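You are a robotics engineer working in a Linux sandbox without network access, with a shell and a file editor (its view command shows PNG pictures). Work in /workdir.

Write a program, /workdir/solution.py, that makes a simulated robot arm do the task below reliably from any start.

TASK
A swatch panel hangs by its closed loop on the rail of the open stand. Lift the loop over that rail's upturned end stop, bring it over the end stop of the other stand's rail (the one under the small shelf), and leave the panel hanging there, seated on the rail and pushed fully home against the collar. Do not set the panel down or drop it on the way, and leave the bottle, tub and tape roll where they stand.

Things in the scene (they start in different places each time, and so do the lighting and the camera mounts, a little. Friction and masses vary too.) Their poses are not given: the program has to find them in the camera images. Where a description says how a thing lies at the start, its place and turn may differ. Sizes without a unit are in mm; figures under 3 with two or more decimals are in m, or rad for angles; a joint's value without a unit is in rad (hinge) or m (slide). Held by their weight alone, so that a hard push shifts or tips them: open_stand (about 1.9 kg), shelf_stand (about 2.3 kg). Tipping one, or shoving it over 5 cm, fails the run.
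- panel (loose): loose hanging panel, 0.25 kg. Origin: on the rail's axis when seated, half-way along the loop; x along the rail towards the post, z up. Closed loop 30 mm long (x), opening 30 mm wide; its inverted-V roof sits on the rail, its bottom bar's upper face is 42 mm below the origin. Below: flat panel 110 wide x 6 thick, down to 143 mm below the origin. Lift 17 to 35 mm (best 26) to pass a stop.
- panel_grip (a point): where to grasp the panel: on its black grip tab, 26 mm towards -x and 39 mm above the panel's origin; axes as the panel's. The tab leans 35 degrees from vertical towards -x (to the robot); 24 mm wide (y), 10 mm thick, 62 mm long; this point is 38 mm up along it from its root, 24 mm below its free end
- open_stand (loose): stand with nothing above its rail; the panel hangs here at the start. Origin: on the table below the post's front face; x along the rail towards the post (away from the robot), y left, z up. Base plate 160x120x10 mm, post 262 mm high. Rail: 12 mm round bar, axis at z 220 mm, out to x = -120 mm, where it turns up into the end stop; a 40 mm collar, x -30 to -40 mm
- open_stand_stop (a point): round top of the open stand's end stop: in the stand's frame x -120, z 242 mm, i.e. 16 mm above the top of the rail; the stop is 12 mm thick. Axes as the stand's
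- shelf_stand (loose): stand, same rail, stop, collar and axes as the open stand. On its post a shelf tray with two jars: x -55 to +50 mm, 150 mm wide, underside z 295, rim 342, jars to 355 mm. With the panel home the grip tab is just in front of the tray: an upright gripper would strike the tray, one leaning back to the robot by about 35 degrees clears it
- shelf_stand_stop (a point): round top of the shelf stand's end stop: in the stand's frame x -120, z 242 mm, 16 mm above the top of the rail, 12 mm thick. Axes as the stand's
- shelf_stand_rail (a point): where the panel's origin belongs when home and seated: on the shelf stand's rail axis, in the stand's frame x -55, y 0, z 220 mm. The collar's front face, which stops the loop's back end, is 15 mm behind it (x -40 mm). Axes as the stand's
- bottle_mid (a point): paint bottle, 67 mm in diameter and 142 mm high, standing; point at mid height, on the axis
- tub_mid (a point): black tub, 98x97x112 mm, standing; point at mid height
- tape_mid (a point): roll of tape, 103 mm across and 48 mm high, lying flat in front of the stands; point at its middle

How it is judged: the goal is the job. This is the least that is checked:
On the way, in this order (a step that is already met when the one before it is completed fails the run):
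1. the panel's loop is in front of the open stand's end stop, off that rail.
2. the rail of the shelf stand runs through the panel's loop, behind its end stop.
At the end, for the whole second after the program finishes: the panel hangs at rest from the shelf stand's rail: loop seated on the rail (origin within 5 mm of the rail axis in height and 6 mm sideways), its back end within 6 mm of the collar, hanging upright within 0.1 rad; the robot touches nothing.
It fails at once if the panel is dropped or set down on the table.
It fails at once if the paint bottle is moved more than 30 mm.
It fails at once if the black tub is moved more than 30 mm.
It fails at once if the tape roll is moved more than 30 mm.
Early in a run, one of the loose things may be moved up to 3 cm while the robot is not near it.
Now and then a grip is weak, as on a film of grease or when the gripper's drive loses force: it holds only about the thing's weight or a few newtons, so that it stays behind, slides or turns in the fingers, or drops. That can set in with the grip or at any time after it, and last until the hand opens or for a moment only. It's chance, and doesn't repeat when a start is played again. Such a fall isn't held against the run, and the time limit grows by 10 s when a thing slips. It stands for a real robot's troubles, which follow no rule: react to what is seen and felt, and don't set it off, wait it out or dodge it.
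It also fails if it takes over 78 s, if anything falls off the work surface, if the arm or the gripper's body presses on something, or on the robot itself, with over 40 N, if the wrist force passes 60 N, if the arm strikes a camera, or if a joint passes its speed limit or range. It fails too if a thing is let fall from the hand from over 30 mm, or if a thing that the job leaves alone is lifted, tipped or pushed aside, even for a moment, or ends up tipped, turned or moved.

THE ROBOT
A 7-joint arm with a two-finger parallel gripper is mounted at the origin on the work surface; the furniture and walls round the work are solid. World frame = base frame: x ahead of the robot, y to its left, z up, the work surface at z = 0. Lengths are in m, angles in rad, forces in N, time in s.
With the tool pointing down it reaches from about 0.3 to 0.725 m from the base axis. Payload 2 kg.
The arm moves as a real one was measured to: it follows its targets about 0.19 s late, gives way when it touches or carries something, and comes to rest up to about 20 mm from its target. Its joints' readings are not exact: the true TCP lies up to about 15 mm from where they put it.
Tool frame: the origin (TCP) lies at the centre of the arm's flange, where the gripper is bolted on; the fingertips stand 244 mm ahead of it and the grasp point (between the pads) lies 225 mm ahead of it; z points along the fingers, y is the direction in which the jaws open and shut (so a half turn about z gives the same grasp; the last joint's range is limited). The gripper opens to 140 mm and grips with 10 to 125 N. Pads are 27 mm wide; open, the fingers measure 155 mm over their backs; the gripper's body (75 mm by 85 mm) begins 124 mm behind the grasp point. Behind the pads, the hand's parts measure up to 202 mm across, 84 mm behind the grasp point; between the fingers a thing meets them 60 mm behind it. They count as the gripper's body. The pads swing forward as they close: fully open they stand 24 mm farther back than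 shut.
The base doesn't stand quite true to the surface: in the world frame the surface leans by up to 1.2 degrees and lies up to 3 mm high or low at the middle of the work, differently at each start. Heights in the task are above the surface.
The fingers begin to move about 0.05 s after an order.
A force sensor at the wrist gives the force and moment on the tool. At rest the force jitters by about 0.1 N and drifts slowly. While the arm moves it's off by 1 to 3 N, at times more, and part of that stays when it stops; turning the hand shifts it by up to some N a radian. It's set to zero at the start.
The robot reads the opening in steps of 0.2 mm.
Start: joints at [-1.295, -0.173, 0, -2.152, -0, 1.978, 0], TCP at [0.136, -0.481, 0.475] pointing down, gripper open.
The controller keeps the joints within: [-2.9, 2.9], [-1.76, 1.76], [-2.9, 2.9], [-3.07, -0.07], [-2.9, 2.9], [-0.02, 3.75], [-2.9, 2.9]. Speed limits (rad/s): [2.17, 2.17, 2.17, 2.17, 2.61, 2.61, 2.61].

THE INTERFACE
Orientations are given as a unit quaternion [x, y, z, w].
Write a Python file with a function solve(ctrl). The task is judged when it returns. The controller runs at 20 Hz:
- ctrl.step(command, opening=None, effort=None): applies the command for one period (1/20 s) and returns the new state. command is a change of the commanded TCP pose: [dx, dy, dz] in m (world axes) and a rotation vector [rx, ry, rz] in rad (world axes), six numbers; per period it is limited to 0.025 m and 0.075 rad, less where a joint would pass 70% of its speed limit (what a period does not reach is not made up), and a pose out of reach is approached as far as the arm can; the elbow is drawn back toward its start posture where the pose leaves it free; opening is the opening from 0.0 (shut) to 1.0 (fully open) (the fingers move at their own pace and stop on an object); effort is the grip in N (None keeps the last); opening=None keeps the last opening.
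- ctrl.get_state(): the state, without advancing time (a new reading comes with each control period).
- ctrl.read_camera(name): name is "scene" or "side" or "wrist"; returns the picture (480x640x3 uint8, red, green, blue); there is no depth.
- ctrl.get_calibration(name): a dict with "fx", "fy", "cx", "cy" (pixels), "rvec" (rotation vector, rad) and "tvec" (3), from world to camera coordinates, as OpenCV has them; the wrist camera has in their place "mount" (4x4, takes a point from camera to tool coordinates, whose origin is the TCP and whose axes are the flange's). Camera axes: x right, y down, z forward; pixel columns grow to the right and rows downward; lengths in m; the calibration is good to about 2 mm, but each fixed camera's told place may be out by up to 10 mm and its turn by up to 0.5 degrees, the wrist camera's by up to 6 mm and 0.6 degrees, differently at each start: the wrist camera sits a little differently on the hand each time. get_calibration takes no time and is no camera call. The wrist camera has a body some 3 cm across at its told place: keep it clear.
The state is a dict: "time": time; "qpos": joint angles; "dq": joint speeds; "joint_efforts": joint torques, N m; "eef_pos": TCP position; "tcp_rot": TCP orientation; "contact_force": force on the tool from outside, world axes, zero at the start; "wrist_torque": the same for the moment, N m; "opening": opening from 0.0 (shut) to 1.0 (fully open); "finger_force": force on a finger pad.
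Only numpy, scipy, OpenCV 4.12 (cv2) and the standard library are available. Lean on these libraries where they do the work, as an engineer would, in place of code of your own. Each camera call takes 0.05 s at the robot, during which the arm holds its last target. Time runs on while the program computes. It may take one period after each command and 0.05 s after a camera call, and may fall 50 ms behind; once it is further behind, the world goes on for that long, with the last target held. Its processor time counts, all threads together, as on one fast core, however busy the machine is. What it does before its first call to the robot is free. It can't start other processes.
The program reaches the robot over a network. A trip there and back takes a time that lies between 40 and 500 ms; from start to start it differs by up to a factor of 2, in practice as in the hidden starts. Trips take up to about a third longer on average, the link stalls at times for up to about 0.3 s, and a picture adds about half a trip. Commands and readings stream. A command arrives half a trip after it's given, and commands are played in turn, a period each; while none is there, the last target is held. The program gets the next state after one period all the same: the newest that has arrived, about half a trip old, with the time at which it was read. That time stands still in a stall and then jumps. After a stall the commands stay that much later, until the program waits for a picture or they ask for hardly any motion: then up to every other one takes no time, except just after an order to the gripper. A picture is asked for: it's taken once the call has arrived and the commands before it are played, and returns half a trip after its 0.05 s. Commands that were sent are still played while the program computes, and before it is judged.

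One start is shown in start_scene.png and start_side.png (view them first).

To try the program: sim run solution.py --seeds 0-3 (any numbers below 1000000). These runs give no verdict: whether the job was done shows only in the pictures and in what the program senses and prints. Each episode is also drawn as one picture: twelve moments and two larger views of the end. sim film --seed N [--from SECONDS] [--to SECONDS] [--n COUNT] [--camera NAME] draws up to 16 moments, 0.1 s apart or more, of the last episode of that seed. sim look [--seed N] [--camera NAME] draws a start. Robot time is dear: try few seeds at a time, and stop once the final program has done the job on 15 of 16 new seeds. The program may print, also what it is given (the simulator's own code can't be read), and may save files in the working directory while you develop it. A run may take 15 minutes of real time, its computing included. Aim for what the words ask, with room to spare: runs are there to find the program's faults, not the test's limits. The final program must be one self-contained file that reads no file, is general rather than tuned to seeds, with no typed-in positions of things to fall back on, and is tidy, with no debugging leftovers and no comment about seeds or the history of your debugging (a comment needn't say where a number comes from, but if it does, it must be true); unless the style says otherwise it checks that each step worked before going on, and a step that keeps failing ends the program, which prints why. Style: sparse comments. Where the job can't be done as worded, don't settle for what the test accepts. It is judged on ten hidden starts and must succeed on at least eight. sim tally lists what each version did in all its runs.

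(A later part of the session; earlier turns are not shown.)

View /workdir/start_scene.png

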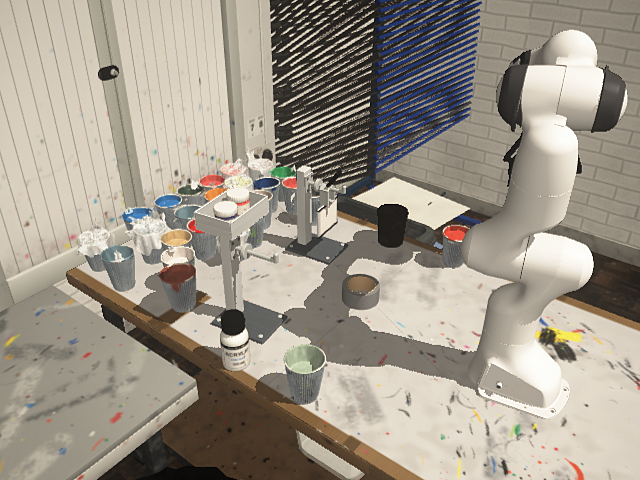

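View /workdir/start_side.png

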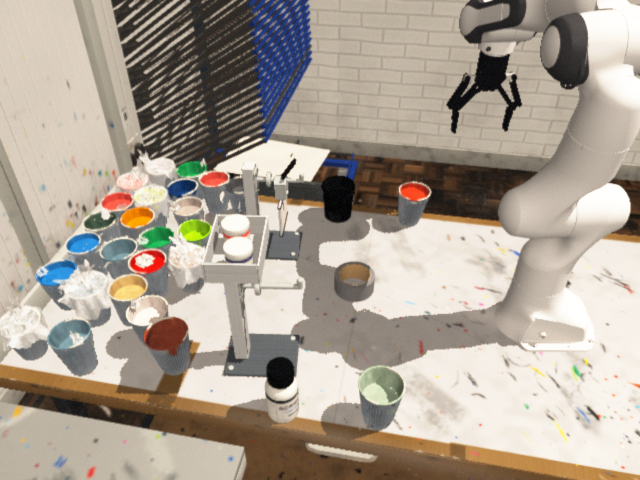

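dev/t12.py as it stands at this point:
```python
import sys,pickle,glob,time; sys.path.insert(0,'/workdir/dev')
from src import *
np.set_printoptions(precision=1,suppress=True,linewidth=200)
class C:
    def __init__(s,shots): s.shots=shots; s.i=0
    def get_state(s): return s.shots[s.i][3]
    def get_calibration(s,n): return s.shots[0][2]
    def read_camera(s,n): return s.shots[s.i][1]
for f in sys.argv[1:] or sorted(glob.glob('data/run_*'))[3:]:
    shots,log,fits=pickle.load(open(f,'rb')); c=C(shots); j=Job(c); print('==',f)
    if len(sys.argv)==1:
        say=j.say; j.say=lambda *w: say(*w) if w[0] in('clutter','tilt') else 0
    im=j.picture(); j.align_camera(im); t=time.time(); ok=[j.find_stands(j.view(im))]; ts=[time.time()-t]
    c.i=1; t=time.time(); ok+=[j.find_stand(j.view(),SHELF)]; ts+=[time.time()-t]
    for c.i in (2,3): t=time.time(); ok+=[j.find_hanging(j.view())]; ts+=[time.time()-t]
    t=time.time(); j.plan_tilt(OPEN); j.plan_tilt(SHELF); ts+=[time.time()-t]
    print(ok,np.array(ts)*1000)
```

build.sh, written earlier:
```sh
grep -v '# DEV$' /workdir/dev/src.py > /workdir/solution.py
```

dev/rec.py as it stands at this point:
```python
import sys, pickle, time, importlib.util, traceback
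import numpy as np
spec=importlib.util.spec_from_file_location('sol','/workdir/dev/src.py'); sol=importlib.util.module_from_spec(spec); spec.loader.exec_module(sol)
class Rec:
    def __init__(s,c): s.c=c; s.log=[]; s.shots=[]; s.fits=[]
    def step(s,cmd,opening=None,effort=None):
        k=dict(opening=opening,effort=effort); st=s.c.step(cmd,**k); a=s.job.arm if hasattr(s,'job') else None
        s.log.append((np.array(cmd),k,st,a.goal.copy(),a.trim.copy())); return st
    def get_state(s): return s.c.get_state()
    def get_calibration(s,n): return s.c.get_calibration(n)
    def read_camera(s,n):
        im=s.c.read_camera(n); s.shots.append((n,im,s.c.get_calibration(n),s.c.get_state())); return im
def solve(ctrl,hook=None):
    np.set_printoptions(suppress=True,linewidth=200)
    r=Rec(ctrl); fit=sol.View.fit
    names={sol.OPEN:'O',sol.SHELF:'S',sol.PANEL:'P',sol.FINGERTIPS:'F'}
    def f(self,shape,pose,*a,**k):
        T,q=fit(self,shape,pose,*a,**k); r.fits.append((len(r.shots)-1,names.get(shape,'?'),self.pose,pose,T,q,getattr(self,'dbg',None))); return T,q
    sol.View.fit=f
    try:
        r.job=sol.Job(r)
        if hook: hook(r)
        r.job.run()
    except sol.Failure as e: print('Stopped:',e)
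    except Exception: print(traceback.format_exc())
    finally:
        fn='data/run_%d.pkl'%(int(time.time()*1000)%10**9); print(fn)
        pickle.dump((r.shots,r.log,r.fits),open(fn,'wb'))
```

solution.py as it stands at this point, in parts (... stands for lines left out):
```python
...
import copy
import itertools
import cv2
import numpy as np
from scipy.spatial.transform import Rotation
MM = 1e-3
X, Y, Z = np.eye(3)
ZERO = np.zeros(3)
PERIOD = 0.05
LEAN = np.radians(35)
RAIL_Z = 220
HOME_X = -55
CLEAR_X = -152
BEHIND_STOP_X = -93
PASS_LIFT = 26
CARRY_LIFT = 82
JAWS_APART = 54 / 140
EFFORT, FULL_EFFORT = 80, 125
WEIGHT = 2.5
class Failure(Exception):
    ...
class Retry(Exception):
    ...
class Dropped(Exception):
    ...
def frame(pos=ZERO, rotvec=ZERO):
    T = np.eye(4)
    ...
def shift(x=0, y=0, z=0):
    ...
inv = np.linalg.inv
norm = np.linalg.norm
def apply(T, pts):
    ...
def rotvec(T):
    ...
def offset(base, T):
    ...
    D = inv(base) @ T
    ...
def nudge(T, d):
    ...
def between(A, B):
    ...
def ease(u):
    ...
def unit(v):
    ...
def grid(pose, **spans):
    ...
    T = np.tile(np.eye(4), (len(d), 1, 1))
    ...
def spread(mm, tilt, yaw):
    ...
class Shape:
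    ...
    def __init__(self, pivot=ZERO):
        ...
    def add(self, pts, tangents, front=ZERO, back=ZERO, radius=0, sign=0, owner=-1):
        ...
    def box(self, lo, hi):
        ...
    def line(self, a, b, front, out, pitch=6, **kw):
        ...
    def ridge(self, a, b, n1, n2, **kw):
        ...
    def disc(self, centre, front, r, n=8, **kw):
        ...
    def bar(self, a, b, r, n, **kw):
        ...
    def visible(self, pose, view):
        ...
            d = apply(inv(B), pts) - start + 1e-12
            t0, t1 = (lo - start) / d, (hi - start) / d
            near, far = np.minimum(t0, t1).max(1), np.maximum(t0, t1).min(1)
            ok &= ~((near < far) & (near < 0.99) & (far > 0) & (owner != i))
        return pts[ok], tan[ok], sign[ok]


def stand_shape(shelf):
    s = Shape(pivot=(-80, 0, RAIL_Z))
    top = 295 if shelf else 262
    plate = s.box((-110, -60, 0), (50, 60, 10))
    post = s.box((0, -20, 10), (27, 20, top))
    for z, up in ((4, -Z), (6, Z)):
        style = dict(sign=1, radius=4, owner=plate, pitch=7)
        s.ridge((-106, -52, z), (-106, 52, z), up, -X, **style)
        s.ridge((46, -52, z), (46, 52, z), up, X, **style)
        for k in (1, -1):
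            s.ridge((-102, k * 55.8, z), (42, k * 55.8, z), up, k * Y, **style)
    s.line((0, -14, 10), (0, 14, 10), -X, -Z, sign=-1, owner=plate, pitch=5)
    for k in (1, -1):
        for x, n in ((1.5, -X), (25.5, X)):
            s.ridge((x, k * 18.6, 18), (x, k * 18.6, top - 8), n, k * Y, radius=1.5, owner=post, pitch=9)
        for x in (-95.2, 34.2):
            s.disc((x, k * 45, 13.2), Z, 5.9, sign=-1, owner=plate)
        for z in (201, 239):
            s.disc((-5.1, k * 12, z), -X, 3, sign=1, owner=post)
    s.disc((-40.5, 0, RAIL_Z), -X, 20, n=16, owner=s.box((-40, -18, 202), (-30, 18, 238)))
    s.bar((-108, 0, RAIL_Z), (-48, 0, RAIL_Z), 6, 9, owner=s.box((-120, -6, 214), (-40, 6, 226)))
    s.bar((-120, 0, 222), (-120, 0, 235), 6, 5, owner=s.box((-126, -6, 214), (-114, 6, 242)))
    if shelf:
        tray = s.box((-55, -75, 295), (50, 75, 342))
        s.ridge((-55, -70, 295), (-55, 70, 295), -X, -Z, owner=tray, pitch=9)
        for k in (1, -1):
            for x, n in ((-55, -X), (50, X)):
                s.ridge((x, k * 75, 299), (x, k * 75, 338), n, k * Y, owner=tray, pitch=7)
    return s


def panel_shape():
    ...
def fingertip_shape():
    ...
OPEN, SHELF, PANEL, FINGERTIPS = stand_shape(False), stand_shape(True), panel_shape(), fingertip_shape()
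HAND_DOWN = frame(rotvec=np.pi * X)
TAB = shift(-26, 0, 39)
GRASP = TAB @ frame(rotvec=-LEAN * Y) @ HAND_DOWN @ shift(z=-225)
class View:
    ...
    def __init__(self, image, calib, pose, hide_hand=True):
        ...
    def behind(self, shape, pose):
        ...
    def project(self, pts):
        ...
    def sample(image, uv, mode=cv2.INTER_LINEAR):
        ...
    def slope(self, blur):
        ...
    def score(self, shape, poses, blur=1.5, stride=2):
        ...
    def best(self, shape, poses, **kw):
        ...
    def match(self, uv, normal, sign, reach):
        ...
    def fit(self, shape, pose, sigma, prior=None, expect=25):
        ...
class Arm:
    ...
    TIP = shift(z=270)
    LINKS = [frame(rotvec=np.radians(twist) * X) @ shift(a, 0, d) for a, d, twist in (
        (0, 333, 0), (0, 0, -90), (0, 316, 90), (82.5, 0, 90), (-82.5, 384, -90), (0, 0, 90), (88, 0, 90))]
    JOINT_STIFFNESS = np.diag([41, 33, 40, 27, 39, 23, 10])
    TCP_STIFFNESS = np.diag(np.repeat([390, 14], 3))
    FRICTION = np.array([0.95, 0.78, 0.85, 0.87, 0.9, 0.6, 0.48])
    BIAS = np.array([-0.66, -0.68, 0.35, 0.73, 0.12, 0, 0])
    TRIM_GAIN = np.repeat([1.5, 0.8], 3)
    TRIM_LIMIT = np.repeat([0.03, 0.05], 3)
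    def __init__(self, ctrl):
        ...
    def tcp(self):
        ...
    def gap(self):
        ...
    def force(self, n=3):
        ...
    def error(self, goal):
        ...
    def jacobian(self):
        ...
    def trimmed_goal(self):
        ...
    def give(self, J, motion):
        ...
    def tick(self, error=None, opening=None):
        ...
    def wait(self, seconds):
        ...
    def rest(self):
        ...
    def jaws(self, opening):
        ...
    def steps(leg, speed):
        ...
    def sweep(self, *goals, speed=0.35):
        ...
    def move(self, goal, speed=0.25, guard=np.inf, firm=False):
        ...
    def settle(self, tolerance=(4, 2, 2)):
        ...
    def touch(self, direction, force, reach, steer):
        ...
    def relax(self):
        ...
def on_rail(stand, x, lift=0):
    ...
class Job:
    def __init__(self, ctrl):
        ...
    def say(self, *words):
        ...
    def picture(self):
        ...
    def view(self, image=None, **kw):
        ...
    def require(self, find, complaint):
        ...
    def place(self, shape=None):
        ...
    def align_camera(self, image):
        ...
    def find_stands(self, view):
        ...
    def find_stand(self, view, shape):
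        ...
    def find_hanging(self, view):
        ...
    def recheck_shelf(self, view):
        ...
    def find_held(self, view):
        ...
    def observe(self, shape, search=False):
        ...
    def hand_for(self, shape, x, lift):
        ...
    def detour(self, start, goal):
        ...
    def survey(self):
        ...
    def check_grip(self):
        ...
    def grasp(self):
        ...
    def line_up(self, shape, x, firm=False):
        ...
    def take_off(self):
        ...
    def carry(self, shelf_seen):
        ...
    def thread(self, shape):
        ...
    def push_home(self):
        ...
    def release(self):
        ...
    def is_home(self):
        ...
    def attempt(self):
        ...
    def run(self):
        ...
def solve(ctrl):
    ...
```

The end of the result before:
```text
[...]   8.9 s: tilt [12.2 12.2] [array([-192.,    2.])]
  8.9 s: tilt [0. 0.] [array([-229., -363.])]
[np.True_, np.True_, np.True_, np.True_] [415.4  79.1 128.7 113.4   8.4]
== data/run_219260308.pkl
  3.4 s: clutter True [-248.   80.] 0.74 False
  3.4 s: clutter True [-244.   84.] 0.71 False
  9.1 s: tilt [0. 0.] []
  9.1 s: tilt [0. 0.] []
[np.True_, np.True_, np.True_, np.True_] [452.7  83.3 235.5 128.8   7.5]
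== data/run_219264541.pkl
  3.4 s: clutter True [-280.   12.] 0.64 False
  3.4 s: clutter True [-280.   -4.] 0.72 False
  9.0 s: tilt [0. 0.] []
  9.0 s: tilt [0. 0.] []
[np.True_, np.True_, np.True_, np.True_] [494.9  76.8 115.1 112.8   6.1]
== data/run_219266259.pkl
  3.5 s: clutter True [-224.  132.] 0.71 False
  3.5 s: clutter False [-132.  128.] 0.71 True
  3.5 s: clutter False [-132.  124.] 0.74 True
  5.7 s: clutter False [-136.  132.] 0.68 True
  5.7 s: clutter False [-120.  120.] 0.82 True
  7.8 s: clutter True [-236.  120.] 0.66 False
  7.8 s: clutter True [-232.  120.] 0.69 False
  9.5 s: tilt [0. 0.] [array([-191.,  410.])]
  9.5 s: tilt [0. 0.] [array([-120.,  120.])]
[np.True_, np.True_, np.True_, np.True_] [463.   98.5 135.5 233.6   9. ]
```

```bash
cd /workdir && cat > dev/t13.py <<'E'
import sys,pickle,glob; sys.path.insert(0,'/workdir/dev')
from src import *
np.set_printoptions(precision=1,suppress=True,linewidth=220)
def drum(top,bottom,n=28):
    s=Shape()
    t=np.arange(n)[:,None]*2*np.pi/n; out=np.cos(t)*X+np.sin(t)*Y
    (z1,r1),(z0,r0)=top,bottom
    s.add(r1*out+z1*Z,np.cross(Z,out),Z,out,sign=1)
    s.add(r0*out+z0*Z,np.cross(Z,out),out,-Z,sign=1)
    return s
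t=np.linspace(0,2*np.pi,120)[:,None]; out=np.cos(t)*X+np.sin(t)*Y
for S,zs,cases in ((drum((112,45.5),(0,38)),np.arange(0,117,4),(('217074934',2,-190,0),('219124600',1,-145,-142),('218539666',2,-169,-160),('218398111',1,-90,-171),('218384135',2,-68,-213))),
   (drum((142,24),(109,24.5)),np.arange(100,149,3),(('218384135',1,-122,119),('218386666',2,-167,155),('217452741',1,-116,188),('217966350',1,-80,183)))):
  print(zs*1.)
  for f,i,x,y in cases:
    shots,log,fits=pickle.load(open('data/run_%s.pkl'%f,'rb')); k='S' if i==1 else 'O'
    fs={a[1]:a for a in fits if a[0]==i}; v=View(shots[i][1],shots[i][2],fs[k][2]); st=fs[k][4]
    T=v.best(S,grid(st@shift(x,y),x=(6,.5),y=(6,.5)),blur=1.5,stride=1)
    g=cv2.GaussianBlur(cv2.cvtColor(shots[i][1],cv2.COLOR_RGB2GRAY),(0,0),.7).astype(np.float32)
    prof=[]
    for z in zs:
        r=10
        while r<60 and np.percentile(v.sample(g,v.project(apply(T,(r*out+z*Z)*MM))[None]),93)<90: r+=.5
        prof.append(r)
    print(np.array(prof))
E
python3 dev/t13.py
```

```text
[  0.   4.   8.  12.  16.  20.  24.  28.  32.  36.  40.  44.  48.  52.  56.  60.  64.  68.  72.  76.  80.  84.  88.  92.  96. 100. 104. 108. 112. 116.]
[40.  40.5 41.  41.5 41.5 42.  42.5 42.5 43.  43.  43.5 43.5 44.  44.5 44.5 45.  45.5 45.5 46.  46.5 47.5 48.  48.  48.5 49.  49.  48.5 47.  46.  44.5]
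[38.  39.  40.  40.5 41.  41.  41.5 41.5 42.  42.5 43.  43.  43.5 43.5 44.  44.5 45.  45.5 45.5 46.5 47.  47.5 48.  48.  48.5 49.5 49.5 48.5 47.  45. ]
[38.5 40.  40.5 40.5 41.  41.  41.  41.  41.5 41.5 41.5 42.  42.  42.5 42.5 43.  43.5 44.  44.  44.5 45.  45.5 46.5 47.  47.5 48.  48.5 48.  46.  44. ]
[37.5 39.5 40.5 40.5 40.5 40.5 41.  41.  41.5 41.5 42.  42.  42.5 42.5 43.  43.  43.5 44.  44.  44.5 46.  48.5 48.5 49.  48.5 49.  49.5 49.  48.5 48.5]
[38.5 39.5 40.  40.  40.5 40.5 41.  41.  41.  41.5 41.5 41.5 42.  42.5 42.5 43.  43.  43.5 44.  44.5 45.  45.5 46.  47.  48.  48.5 48.5 48.  46.  43. ]
[100. 103. 106. 109. 112. 115. 118. 121. 124. 127. 130. 133. 136. 139. 142. 145. 148.]
[18.5 21.  23.  25.  26.  26.5 27.  27.  26.5 26.5 26.5 26.  26.  25.5 25.  23.  20.5]
[19.5 21.5 24.  26.  26.5 26.5 26.5 26.5 26.5 26.5 26.  26.  25.5 25.5 24.5 22.  19. ]
[18.  21.  24.  25.5 26.  26.  26.5 26.5 26.  26.  26.  25.5 25.  25.  23.5 21.  17. ]
[17.  20.  23.  25.5 26.  26.5 26.5 27.  26.5 26.5 26.  25.5 25.5 25.  25.  22.5 18.5]
```

```bash
cd /workdir && python3 - <<'E'
p='dev/src.py'; s=open(p).read()
def rep(a,b):
    global s
    assert s.count(a)==1,(s.count(a),a); s=s.replace(a,b)
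a=s.index("class Drum(Shape)"); b=s.index("def stand_shape")
s=s[:a]+'''class Drum(Shape):
    """An upright round thing with a black top; rims are (height, radius), flanks (from, to, radius)."""

    def __init__(self, top, flanks, lower_rim=None):
        super().__init__()
        self.height, self.radius = top[0], max(r for _, _, r in flanks)
        turn = np.arange(28)[:, None] * np.pi / 14
        out = np.cos(turn) * X + np.sin(turn) * Y
        self.add(top[0] * Z + top[1] * out, np.cross(Z, out), Z, out, sign=1)
        if lower_rim:
            self.add(lower_rim[0] * Z + lower_rim[1] * out, np.cross(Z, out), out, -Z, sign=1)
        for low, high, r in flanks:
            self.bar(low * Z, high * Z, r, 3, sign=1)
        self.lid = (top[0] * Z + 0.7 * top[1] * out[::4]) * MM
        self.hulls.append(np.r_[top[0] * Z + (self.radius + 3) * out, 42 * out] * MM)


'''+s[b:]
rep("TUB, BOTTLE = Drum(112, 46, 55, 42.5, False), Drum(142, 24, 109, 24.5, True)\n",
"TUB = Drum((112, 46.3), [(14, 42, 41.3), (99, 105, 48.5)])\nBOTTLE = Drum((142, 24.5), [(115, 133, 26.3)], lower_rim=(109, 25.5))\n")
rep('''    def is_dark(self, point):
        return self.sample(self.colour, self.project(point)[None, None]).mean() < 9
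''','''    def is_dark(self, pts, poses):
        """For each pose, whether all the points look dark."""
        uv = self.project(pts @ poses[:, :3, :3].transpose(0, 2, 1) + poses[:, None, :3, 3])
        return (self.sample(self.colour, uv).mean(2) < 9).all(1)
''')
a=s.index("            scores = view.score(thing, poses"); b=s.index("    def backdrop")
s=s[:a]+'''            scores = view.score(thing, poses, blur=2, stride=1) * view.is_dark(thing.lid, poses)
            self.say('clutter', thing is TUB, offset(self.stands[shape], poses[scores.argmax()])[:2], scores.max().round(2)) if scores.max() > .55 else 0  # DEV
            if scores.max() > 0.68:
                self.clutter[thing] = view.best(thing, grid(poses[scores.argmax()], x=(4, 1), y=(4, 1)), stride=1)

'''+s[b:]
rep("x=(100, 4), y=(132, 4))","x=(99, 3), y=(144, 3))")
rep("thing.radius + 10","thing.radius + 8")
open(p,'w').write(s)
E
python3 dev/t12.py | grep -v "tilt \[0. 0.\] \[\]"
```

```text
== data/run_217074934.pkl
  4.5 s: clutter True [-195.    0.] 0.88
  4.5 s: clutter True [-189.    3.] 0.86
 11.7 s: clutter True [-189.   -6.] 0.91
 11.7 s: clutter True [-192.    0.] 0.92
 13.3 s: tilt [13.1 13.1] [array([-191.,   -3.])]
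 13.3 s: tilt [0. 0.] [array([-230., -366.])]
[np.True_, np.True_, np.True_, np.True_] [671.3 120.2 173.4 163.3   9.8]
== data/run_217452741.pkl
[np.True_, np.True_, np.True_, np.True_] [640.1 148.9 201.9 202.4   8.6]
== data/run_217483179.pkl
[np.True_, np.True_, np.True_, np.True_] [841.  117.9 166.6 159.2   9.1]
== data/run_217655607.pkl
[np.True_, np.True_, np.True_, np.True_] [855.2 159.7 203.2 215.6   9.6]
== data/run_217661520.pkl
[np.True_, np.True_, np.True_, np.True_] [650.  130.5 159.8 170.1   7.1]
== data/run_217950432.pkl
[np.True_, np.True_, np.True_, np.True_] [578.2 137.7 172.8 186.3   7.1]
== data/run_217951029.pkl
[np.True_, np.True_, np.True_, np.True_] [510.1 116.4 146.6 156.8   5.8]
== data/run_217957356.pkl
[np.True_, np.True_, np.True_, np.True_] [407.3  91.1 125.5 136.6   6.1]
== data/run_217966350.pkl
[np.True_, np.True_, np.True_, np.True_] [402.5  93.1 117.5 129.1   5.4]
== data/run_218384135.pkl
  3.5 s: clutter False [-129.  132.] 0.72
  3.5 s: clutter False [-135.  123.] 0.73
  5.7 s: clutter False [-135.  135.] 0.8
  5.7 s: clutter False [-120.  120.] 0.89
  9.5 s: tilt [0. 0.] [array([-191.,  409.])]
  9.5 s: tilt [0. 0.] [array([-120.,  119.])]
[np.True_, np.True_, np.True_, np.True_] [438.4 121.8 159.9 159.2   6.2]
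== data/run_218386666.pkl
  3.5 s: clutter False [-183.  144.] 0.8
  9.8 s: tilt [0. 0.] [array([-159.,  153.])]
  9.8 s: tilt [0. 0.] [array([-48., 432.])]
[np.True_, np.True_, np.True_, np.True_] [409.1 115.4 149.3 164.9  11. ]
== data/run_218387602.pkl
[np.True_, np.True_, np.True_, np.True_] [580.5 144.2 198.6 190.8   9.1]
== data/run_218398111.pkl
[np.True_, np.True_, np.True_, np.True_] [584.1 128.1 168.8 165.8   6.2]
== data/run_218539666.pkl
  3.4 s: clutter False [-234.  -93.] 0.58
  3.4 s: clutter False [-231.  -87.] 0.58
  3.4 s: clutter True [-138.  -36.] 0.56
  3.4 s: clutter True [-138.  -33.] 0.59
[np.True_, np.True_, np.True_, np.True_] [440.6  92.3 129.9 132.5   5.8]
== data/run_218607603.pkl
[np.True_, np.True_, np.True_, np.True_] [409.5 106.4 130.7 135.5   5.5]
== data/run_218721386.pkl
[np.True_, np.True_, np.True_, np.True_] [476.3  85.  125.3 122.9   5.3]
== data/run_218774391.pkl
  3.4 s: clutter False [-120.   12.] 0.6
  3.4 s: clutter False [-120.   12.] 0.56
[np.True_, np.True_, np.True_, np.True_] [381.4  82.9 138.3 129.8   5.3]
== data/run_219016209.pkl
[np.True_, np.True_, np.True_, np.True_] [448.2  99.4 139.  119.1   5.8]
== data/run_219016328.pkl
[np.True_, np.True_, np.True_, np.True_] [461.5  86.4 142.2 128.8   5.1]
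== data/run_219114239.pkl
  3.4 s: clutter False [-120.   12.] 0.6
  3.4 s: clutter False [-120.   12.] 0.56
[np.True_, np.True_, np.True_, np.True_] [427.8  93.2 141.8 137.1   5.8]
== data/run_219124600.pkl
  6.5 s: clutter True [-159. -114.] 0.82
  6.5 s: clutter True [-141. -141.] 0.67
 10.5 s: tilt [0. 0.] [array([-118., -400.])]
 10.5 s: tilt [0. 0.] [array([-147., -141.])]
[np.True_, np.True_, np.True_, np.True_] [451.1  87.5 126.8 131.7   7.1]
== data/run_219237428.pkl
  3.6 s: clutter True [-192.    0.] 0.87
  3.6 s: clutter True [-189.    3.] 0.86
  8.7 s: clutter True [-189.   -6.] 0.92
  8.7 s: clutter True [-192.    0.] 0.91
  8.9 s: clutter True [-192.    0.] 0.9
  8.9 s: clutter True [-192.   -0.] 0.91
  8.9 s: tilt [12.4 12.4] [array([-192.,   -0.])]
  8.9 s: tilt [0. 0.] [array([-230., -366.])]
[np.True_, np.True_, np.True_, np.True_] [451.2 102.4 125.9 120.3   5.7]
== data/run_219260308.pkl
[np.True_, np.True_, np.True_, np.True_] [395.2 110.6 129.  144.9   5. ]
== data/run_219264541.pkl
[np.True_, np.True_, np.True_, np.True_] [489.2 121.6 148.9 159.8   5.5]
== data/run_219266259.pkl
  3.5 s: clutter False [-129.  132.] 0.72
  3.5 s: clutter False [-135.  123.] 0.73
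  5.7 s: clutter False [-135.  135.] 0.81
  5.7 s: clutter False [-120.  120.] 0.9
  9.5 s: tilt [0. 0.] [array([-191.,  409.])]
  9.5 s: tilt [0. 0.] [array([-120.,  119.])]
[np.True_, np.True_, np.True_, np.True_] [476.1 111.6 120.1 147.6   7.1]
```

```bash
cd /workdir && sh dev/build.sh && cp dev/rec.py dev/rec_tilt.py && echo "# tilt" >> dev/rec_tilt.py && sim run dev/rec_tilt.py --seeds 224,214 2>&1 | cut -c1-220; sim tally | tail -3
```

```text
seed 224: ran (37.57 s, 1.12 s of it while the program computed)
  peaks (forces smoothed over 0.04 s; joint_speed as a share of its limit): {'wrist_N': 4.58, 'joint_speed': 0.33}
  printed:
      3.4 s: tips [ 3.1 -5.1  1.5 -0.  -0.  -0.3] 0.96
      3.4 s: panel fit [-99.2   6.5 229.4  -0.4   0.2  -2.2] 0.86
      3.4 s: clutter True [-195.   -9.] 0.64
      3.4 s: stand False [ 625.4 -267.5    8.9   -0.     0.2   -7.9] 0.8
      3.4 s: clutter True [-186.  -12.] 0.66
      3.4 s: clutter False [-243.   39.] 0.75
      3.4 s: stand True [640.5 221.1   8.1  -0.2   0.3   6.6] 0.87
      3.4 s: clutter False [-243.   39.] 0.77
      3.4 s: panel [-87.   -0.2   0.3  -0.3   0.   -0. ]
      5.7 s: clutter False [-243.   45.] 0.96
      5.7 s: stand True [647.4 206.2  10.9   0.4   0.2   7.1] 0.85
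      5.7 s: clutter False [-249.   63.] 0.95
      8.4 s: panel fit [-83.8   0.2 218.3  -0.3   0.4  -0.1] 0.97
      8.4 s: clutter True [-189.  -15.] 0.93
      8.4 s: stand False [ 627.  -268.3    7.8   -0.2    0.1   -7.7] 0.7
      8.4 s: clutter True [-189.  -12.] 0.93
      8.4 s: panel [-85.4   0.6  -0.5  -0.2   0.4  -0.3]
     10.0 s: panel fit [-85.6   1.6 220.1  -0.1   0.3  -0.3] 0.98
     10.0 s: clutter True [-189.  -12.] 0.73
     10.0 s: stand False [ 627.7 -267.5    8.    -0.3    0.2   -7.8] 0.77
     10.0 s: clutter True [-189.  -12.] 0.73
     10.0 s: panel [-86.2   0.1  -0.2  -0.    0.3  -0.2]
     12.0 s: rel [-86.4   0.4   0.   -0.1   0.2  -0.1] held [-1.4  1.5 -0.7  0.1 -0.   0.1] stand d [ 0.2  1.1  0.2  0.1 -0.   0.1] 0.98 0.87 [ 0.7 -1.   0.4] 54.0 0
     12.6 s: rel [-85.    0.1  -0.2  -0.2   0.3   0.1] held [-0.8  0.1 -1.8 -0.1  0.1  0.4] stand d [-0.3 -0.3 -0.3 -0.   0.   0. ] 0.97 0.89 [ 1.3 -0.8  0.2] 22.6 46
     12.6 s: the grip is weak
     14.8 s: panel fit [-86.   -0.9 219.6  -0.2   0.4  -0.2] 0.98
     14.8 s: clutter True [-189.  -12.] 0.71
     14.8 s: stand False [ 627.3 -267.4    7.4   -0.3    0.3   -7.5] 0.79
     14.8 s: clutter True [-189.  -12.] 0.69
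     14.8 s: panel [-86.1   0.4  -0.   -0.1   0.3  -0.5]
     15.9 s: panel fit [-86.    0.3 219.9  -0.1   0.3  -0.5] 0.97
     15.9 s: clutter True [-189.   -9.] 0.73
     15.9 s: stand False [ 626.9 -267.5    7.8   -0.3    0.2   -7.5] 0.81
     15.9 s: clutter True [-189.   -9.] 0.74
     15.9 s: panel [-85.5   0.3  -0.4  -0.1   0.3  -0.5]
     17.5 s: rel [-85.8   0.5   0.   -0.2   0.2  -0.4] held [ 0.8  2.6  0.5  0.3 -0.4  0.2] stand d [ 0.8  0.6  0.8  0.  -0.1 -0. ] 0.97 0.91 [ 1.1 -0.6 -0.1] 54.0 0
     18.5 s: rel [-86.    0.5  -0.   -0.2   0.2  -0.3] held [-1.7 -0.3 -1.2  0.1 -0.1  0.1] stand d [-0.3  0.5 -0.3  0.   0.   0. ] 0.97 0.88 [ 1.1 -0.9  0.1] 54.0 0
     19.1 s: rel [-85.1   0.6  -0.3  -0.3   0.3  -0.6] held [-1.3 -0.2 -1.9  0.   0.  -0.1] stand d [-0.1 -0.2 -0.2  0.   0.  -0. ] 0.98 0.91 [ 0.6 -1.3 -0.1] 21.7 78
     19.1 s: tilt [13.9 13.9] [array([-300.,  470.]), array([-190.,  -11.])]
     20.1 s: rel [-82.7   1.8  26.7   0.   -0.2   0.3] held [-1.6 -0.2 -1.8  0.   0.1 -0.1] stand d [-0.6 -0.3 -0.4 -0.   0.1 -0. ] 0.96 1.0 [ 1.  -0.7 -2.9] 21.7 78
     20.1 s: recheck [ 0.  0.  0. -0. -0. -0.] 0.0
     24.5 s: recheck [-1.  -4.1 -1.1 -0.5  0.1 -0.5] 0.86
     24.5 s: tilt [0. 0.] [array([-249.,   64.]), array([-265., -429.])]
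     26.7 s: rel [-155.4    3.1   81.8   -0.6    0.1    0.2] held [-1.5 -0.2 -1.9  0.   0.2 -0.1] stand d [ 0.8 -1.4  0.  -0.   0.  -0. ] 0.97 0.98 [ 1.2 -1.  -3.5] 21.7 78
     26.7 s: tilt [0. 0.] [array([-250.,   65.]), array([-265., -428.])]
     27.8 s: rel [-152.4   -2.    26.7   -0.2    0.2    0. ] held [-1.4 -0.2 -1.9  0.   0.2 -0. ] stand d [ 0.2  1.6  0.1  0.  -0.   0.1] 0.97 0.91 [ 1.2 -1.  -3.2] 21.7 78
     30.7 s: rel [-69.6   0.2   9.1   0.2   0.2   0.1] held [-1.5 -0.2 -1.9  0.   0.2 -0.1] stand d [-0.  -0.3 -0.8 -0.1 -0.  -0. ] 0.97 0.94 [ 0.8 -0.6 -3.3] 21.7 78
     32.9 s: rel [-55.   -0.1   3.    0.    0.2   0.1] held [-1.6 -0.2 -2.  -0.   0.3 -0. ] stand d [-0.2  0.6 -0.8  0.   0.  -0. ] 0.94 0.95 [-0.1 -0.6 -2.9] 21.7 78
     36.0 s: panel fit [-55.2  -0.7 219.6  -0.1  -0.1  -0.3] 0.94
     36.0 s: stand True [648.7 206.    9.    0.4   0.2   7.1] 0.9
     36.0 s: panel [-55.8   0.1   0.   -0.1  -0.1  -0.2]
     36.0 s: gap to the collar 0.8 mm, sideways 0.1 mm, height 0.0 mm
     36.0 s: the panel hangs at home
    data/run_220212345.pkl
seed 214: ran (31.78 s, 0.72 s of it while the program computed)
  peaks (forces smoothed over 0.04 s; joint_speed as a share of its limit): {'wrist_N': 9.48, 'joint_speed': 0.34}
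  printed:
      3.4 s: tips [-2.5 -2.6  0.8  0.   0.   0.3] 0.98
      3.4 s: panel fit [-80.2  -0.6 232.9   0.9  -1.8   1.1] 0.8
      3.4 s: stand False [574.6  18.    8.2   0.8  -1.3   6.5] 0.95
      3.4 s: stand True [ 591.2 -210.3    9.8    1.2   -1.    -9.8] 0.74
      3.4 s: panel [-75.6   1.3   6.6   0.2  -0.4   0.3]
      5.5 s: clutter True [-201.  -60.] 0.86
      5.5 s: stand True [ 570.5 -209.8    8.5    0.8   -1.5   -9.6] 0.85
      5.5 s: clutter True [-177.  -57.] 0.84
      7.4 s: panel fit [-72.8   1.1 222.5   0.1   0.1   0.1] 0.93
      7.4 s: stand False [572.1  19.4  10.7   0.9  -1.4   6.6] 0.99
      7.4 s: panel [-70.1   0.1   0.1  -0.    0.2   0.1]
      9.0 s: panel fit [-69.5   1.8 219.9  -0.    0.2   0.3] 0.95
      9.0 s: stand False [573.3  21.5  10.6   1.   -1.7   6.8] 1.0
      9.0 s: panel [-70.1   0.3   0.4  -0.1   0.4   0. ]
     10.9 s: rel [-70.6   0.2   0.7  -0.    0.3   0.1] held [-1.8 -1.2 -0.2  0.5 -0.4 -0.2] stand d [ 0.5  1.3  0.2  0.1 -0.1  0. ] 0.92 0.95 [ 1.1 -1.9 -0.4] 54.0 0
     11.4 s: rel [-69.7   0.5   0.5   0.    0.3  -0.3] held [-1.3 -0.3 -1.   0.5 -0.2 -0.6] stand d [-0.1 -0.3  0.1 -0.   0.  -0.1] 0.94 1.0 [ 1.3 -2.  -2.1] 21.9 78
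     11.5 s: tilt [ 0.  -1.1] [array([-216., -232.])]
     13.1 s: rel [-70.4   0.3  26.3   0.2  -0.    0.1] held [-1.3 -0.4 -1.1  0.5 -0.3 -0.6] stand d [-0.1 -0.4  0.  -0.1  0.   0. ] 0.95 1.0 [ 1.5 -2.1 -2.5] 21.9 78
     13.1 s: recheck [-0.5  4.1 -0.9  0.4 -0.1  0.3] 0.95
     14.9 s: tilt [21.1  4.2] [array([-177.,  -54.])]
     17.2 s: rel [-159.6    3.    75.9    0.3   -4.8    0. ] held [-1.7 -0.3 -0.6  0.5 -0.3 -0.5] stand d [ 0.4  0.1  0.  -0.   0.   0. ] 0.85 0.9 [ 0.8 -2.  -3.1] 21.9 78
     17.2 s: tilt [20.9  4.2] [array([-177.,  -54.])]
     20.3 s: rel [-149.7   -2.5   32.9   -0.8   -5.8   -0.3] held [-1.2 -0.1 -0.6  0.3 -0.3 -0.7] stand d [-0.6  1.5 -0.   0.1  0.1  0.1] 0.79 0.96 [-0.7 -0.7  7.5] 21.9 79
     22.9 s: rel [-153.7   -1.6   32.9   -0.6   -5.9   -0. ] held [-0.8 -0.3 -0.6  0.1 -0.7 -0.6] stand d [-0.3  0.1  0.   0.   0.   0. ] 0.83 0.95 [ 2.  -3.4  5.4] 21.9 79
     25.4 s: rel [-154.1   -0.6   32.8   -0.1   -5.5    0.2] held [-0.8 -0.6 -0.8  0.  -0.5 -0.4] stand d [-0.3 -0.2  0.2  0.   0.1 -0. ] 0.87 0.95 [ 1.7 -3.8  6.3] 21.9 79
     27.9 s: rel [-154.5    0.1   33.1    0.1   -5.5    0.1] held [-0.9 -0.6 -0.7  0.1 -0.5 -0.4] stand d [ 0.   0.  -0.1 -0.   0.   0. ] 0.85 0.98 [ 1.8 -3.6  6.3] 21.9 79
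     30.4 s: rel [-154.6    0.3   33.1    0.    -5.5    0.1] held [-1.  -0.6 -0.6  0.  -0.5 -0.4] stand d [ 0.   0.   0.1  0.   0.  -0. ] 0.83 0.98 [ 1.5 -4.   6.3] 21.9 79
    Stopped: cannot line the loop up with the rail
    data/run_220206721.pkl
seed 214 drawn, picture: /workdir/pics/film_48_214.png
seed 224 drawn, picture: /workdir/pics/film_48_224.png
2 run
version 10, dev/s_entry.py: 3 runs, on seeds 27,29; peak wrist force 5 N, highest fall 5 mm, largest shift of a thing to be left alone 0 mm
version 11, dev/rec_tilt.py: 2 runs, on seeds 214,224; peak wrist force 10 N, highest fall 0 mm, largest shift of a thing to be left alone 1 mm
The program as it stands hasn't run.
```

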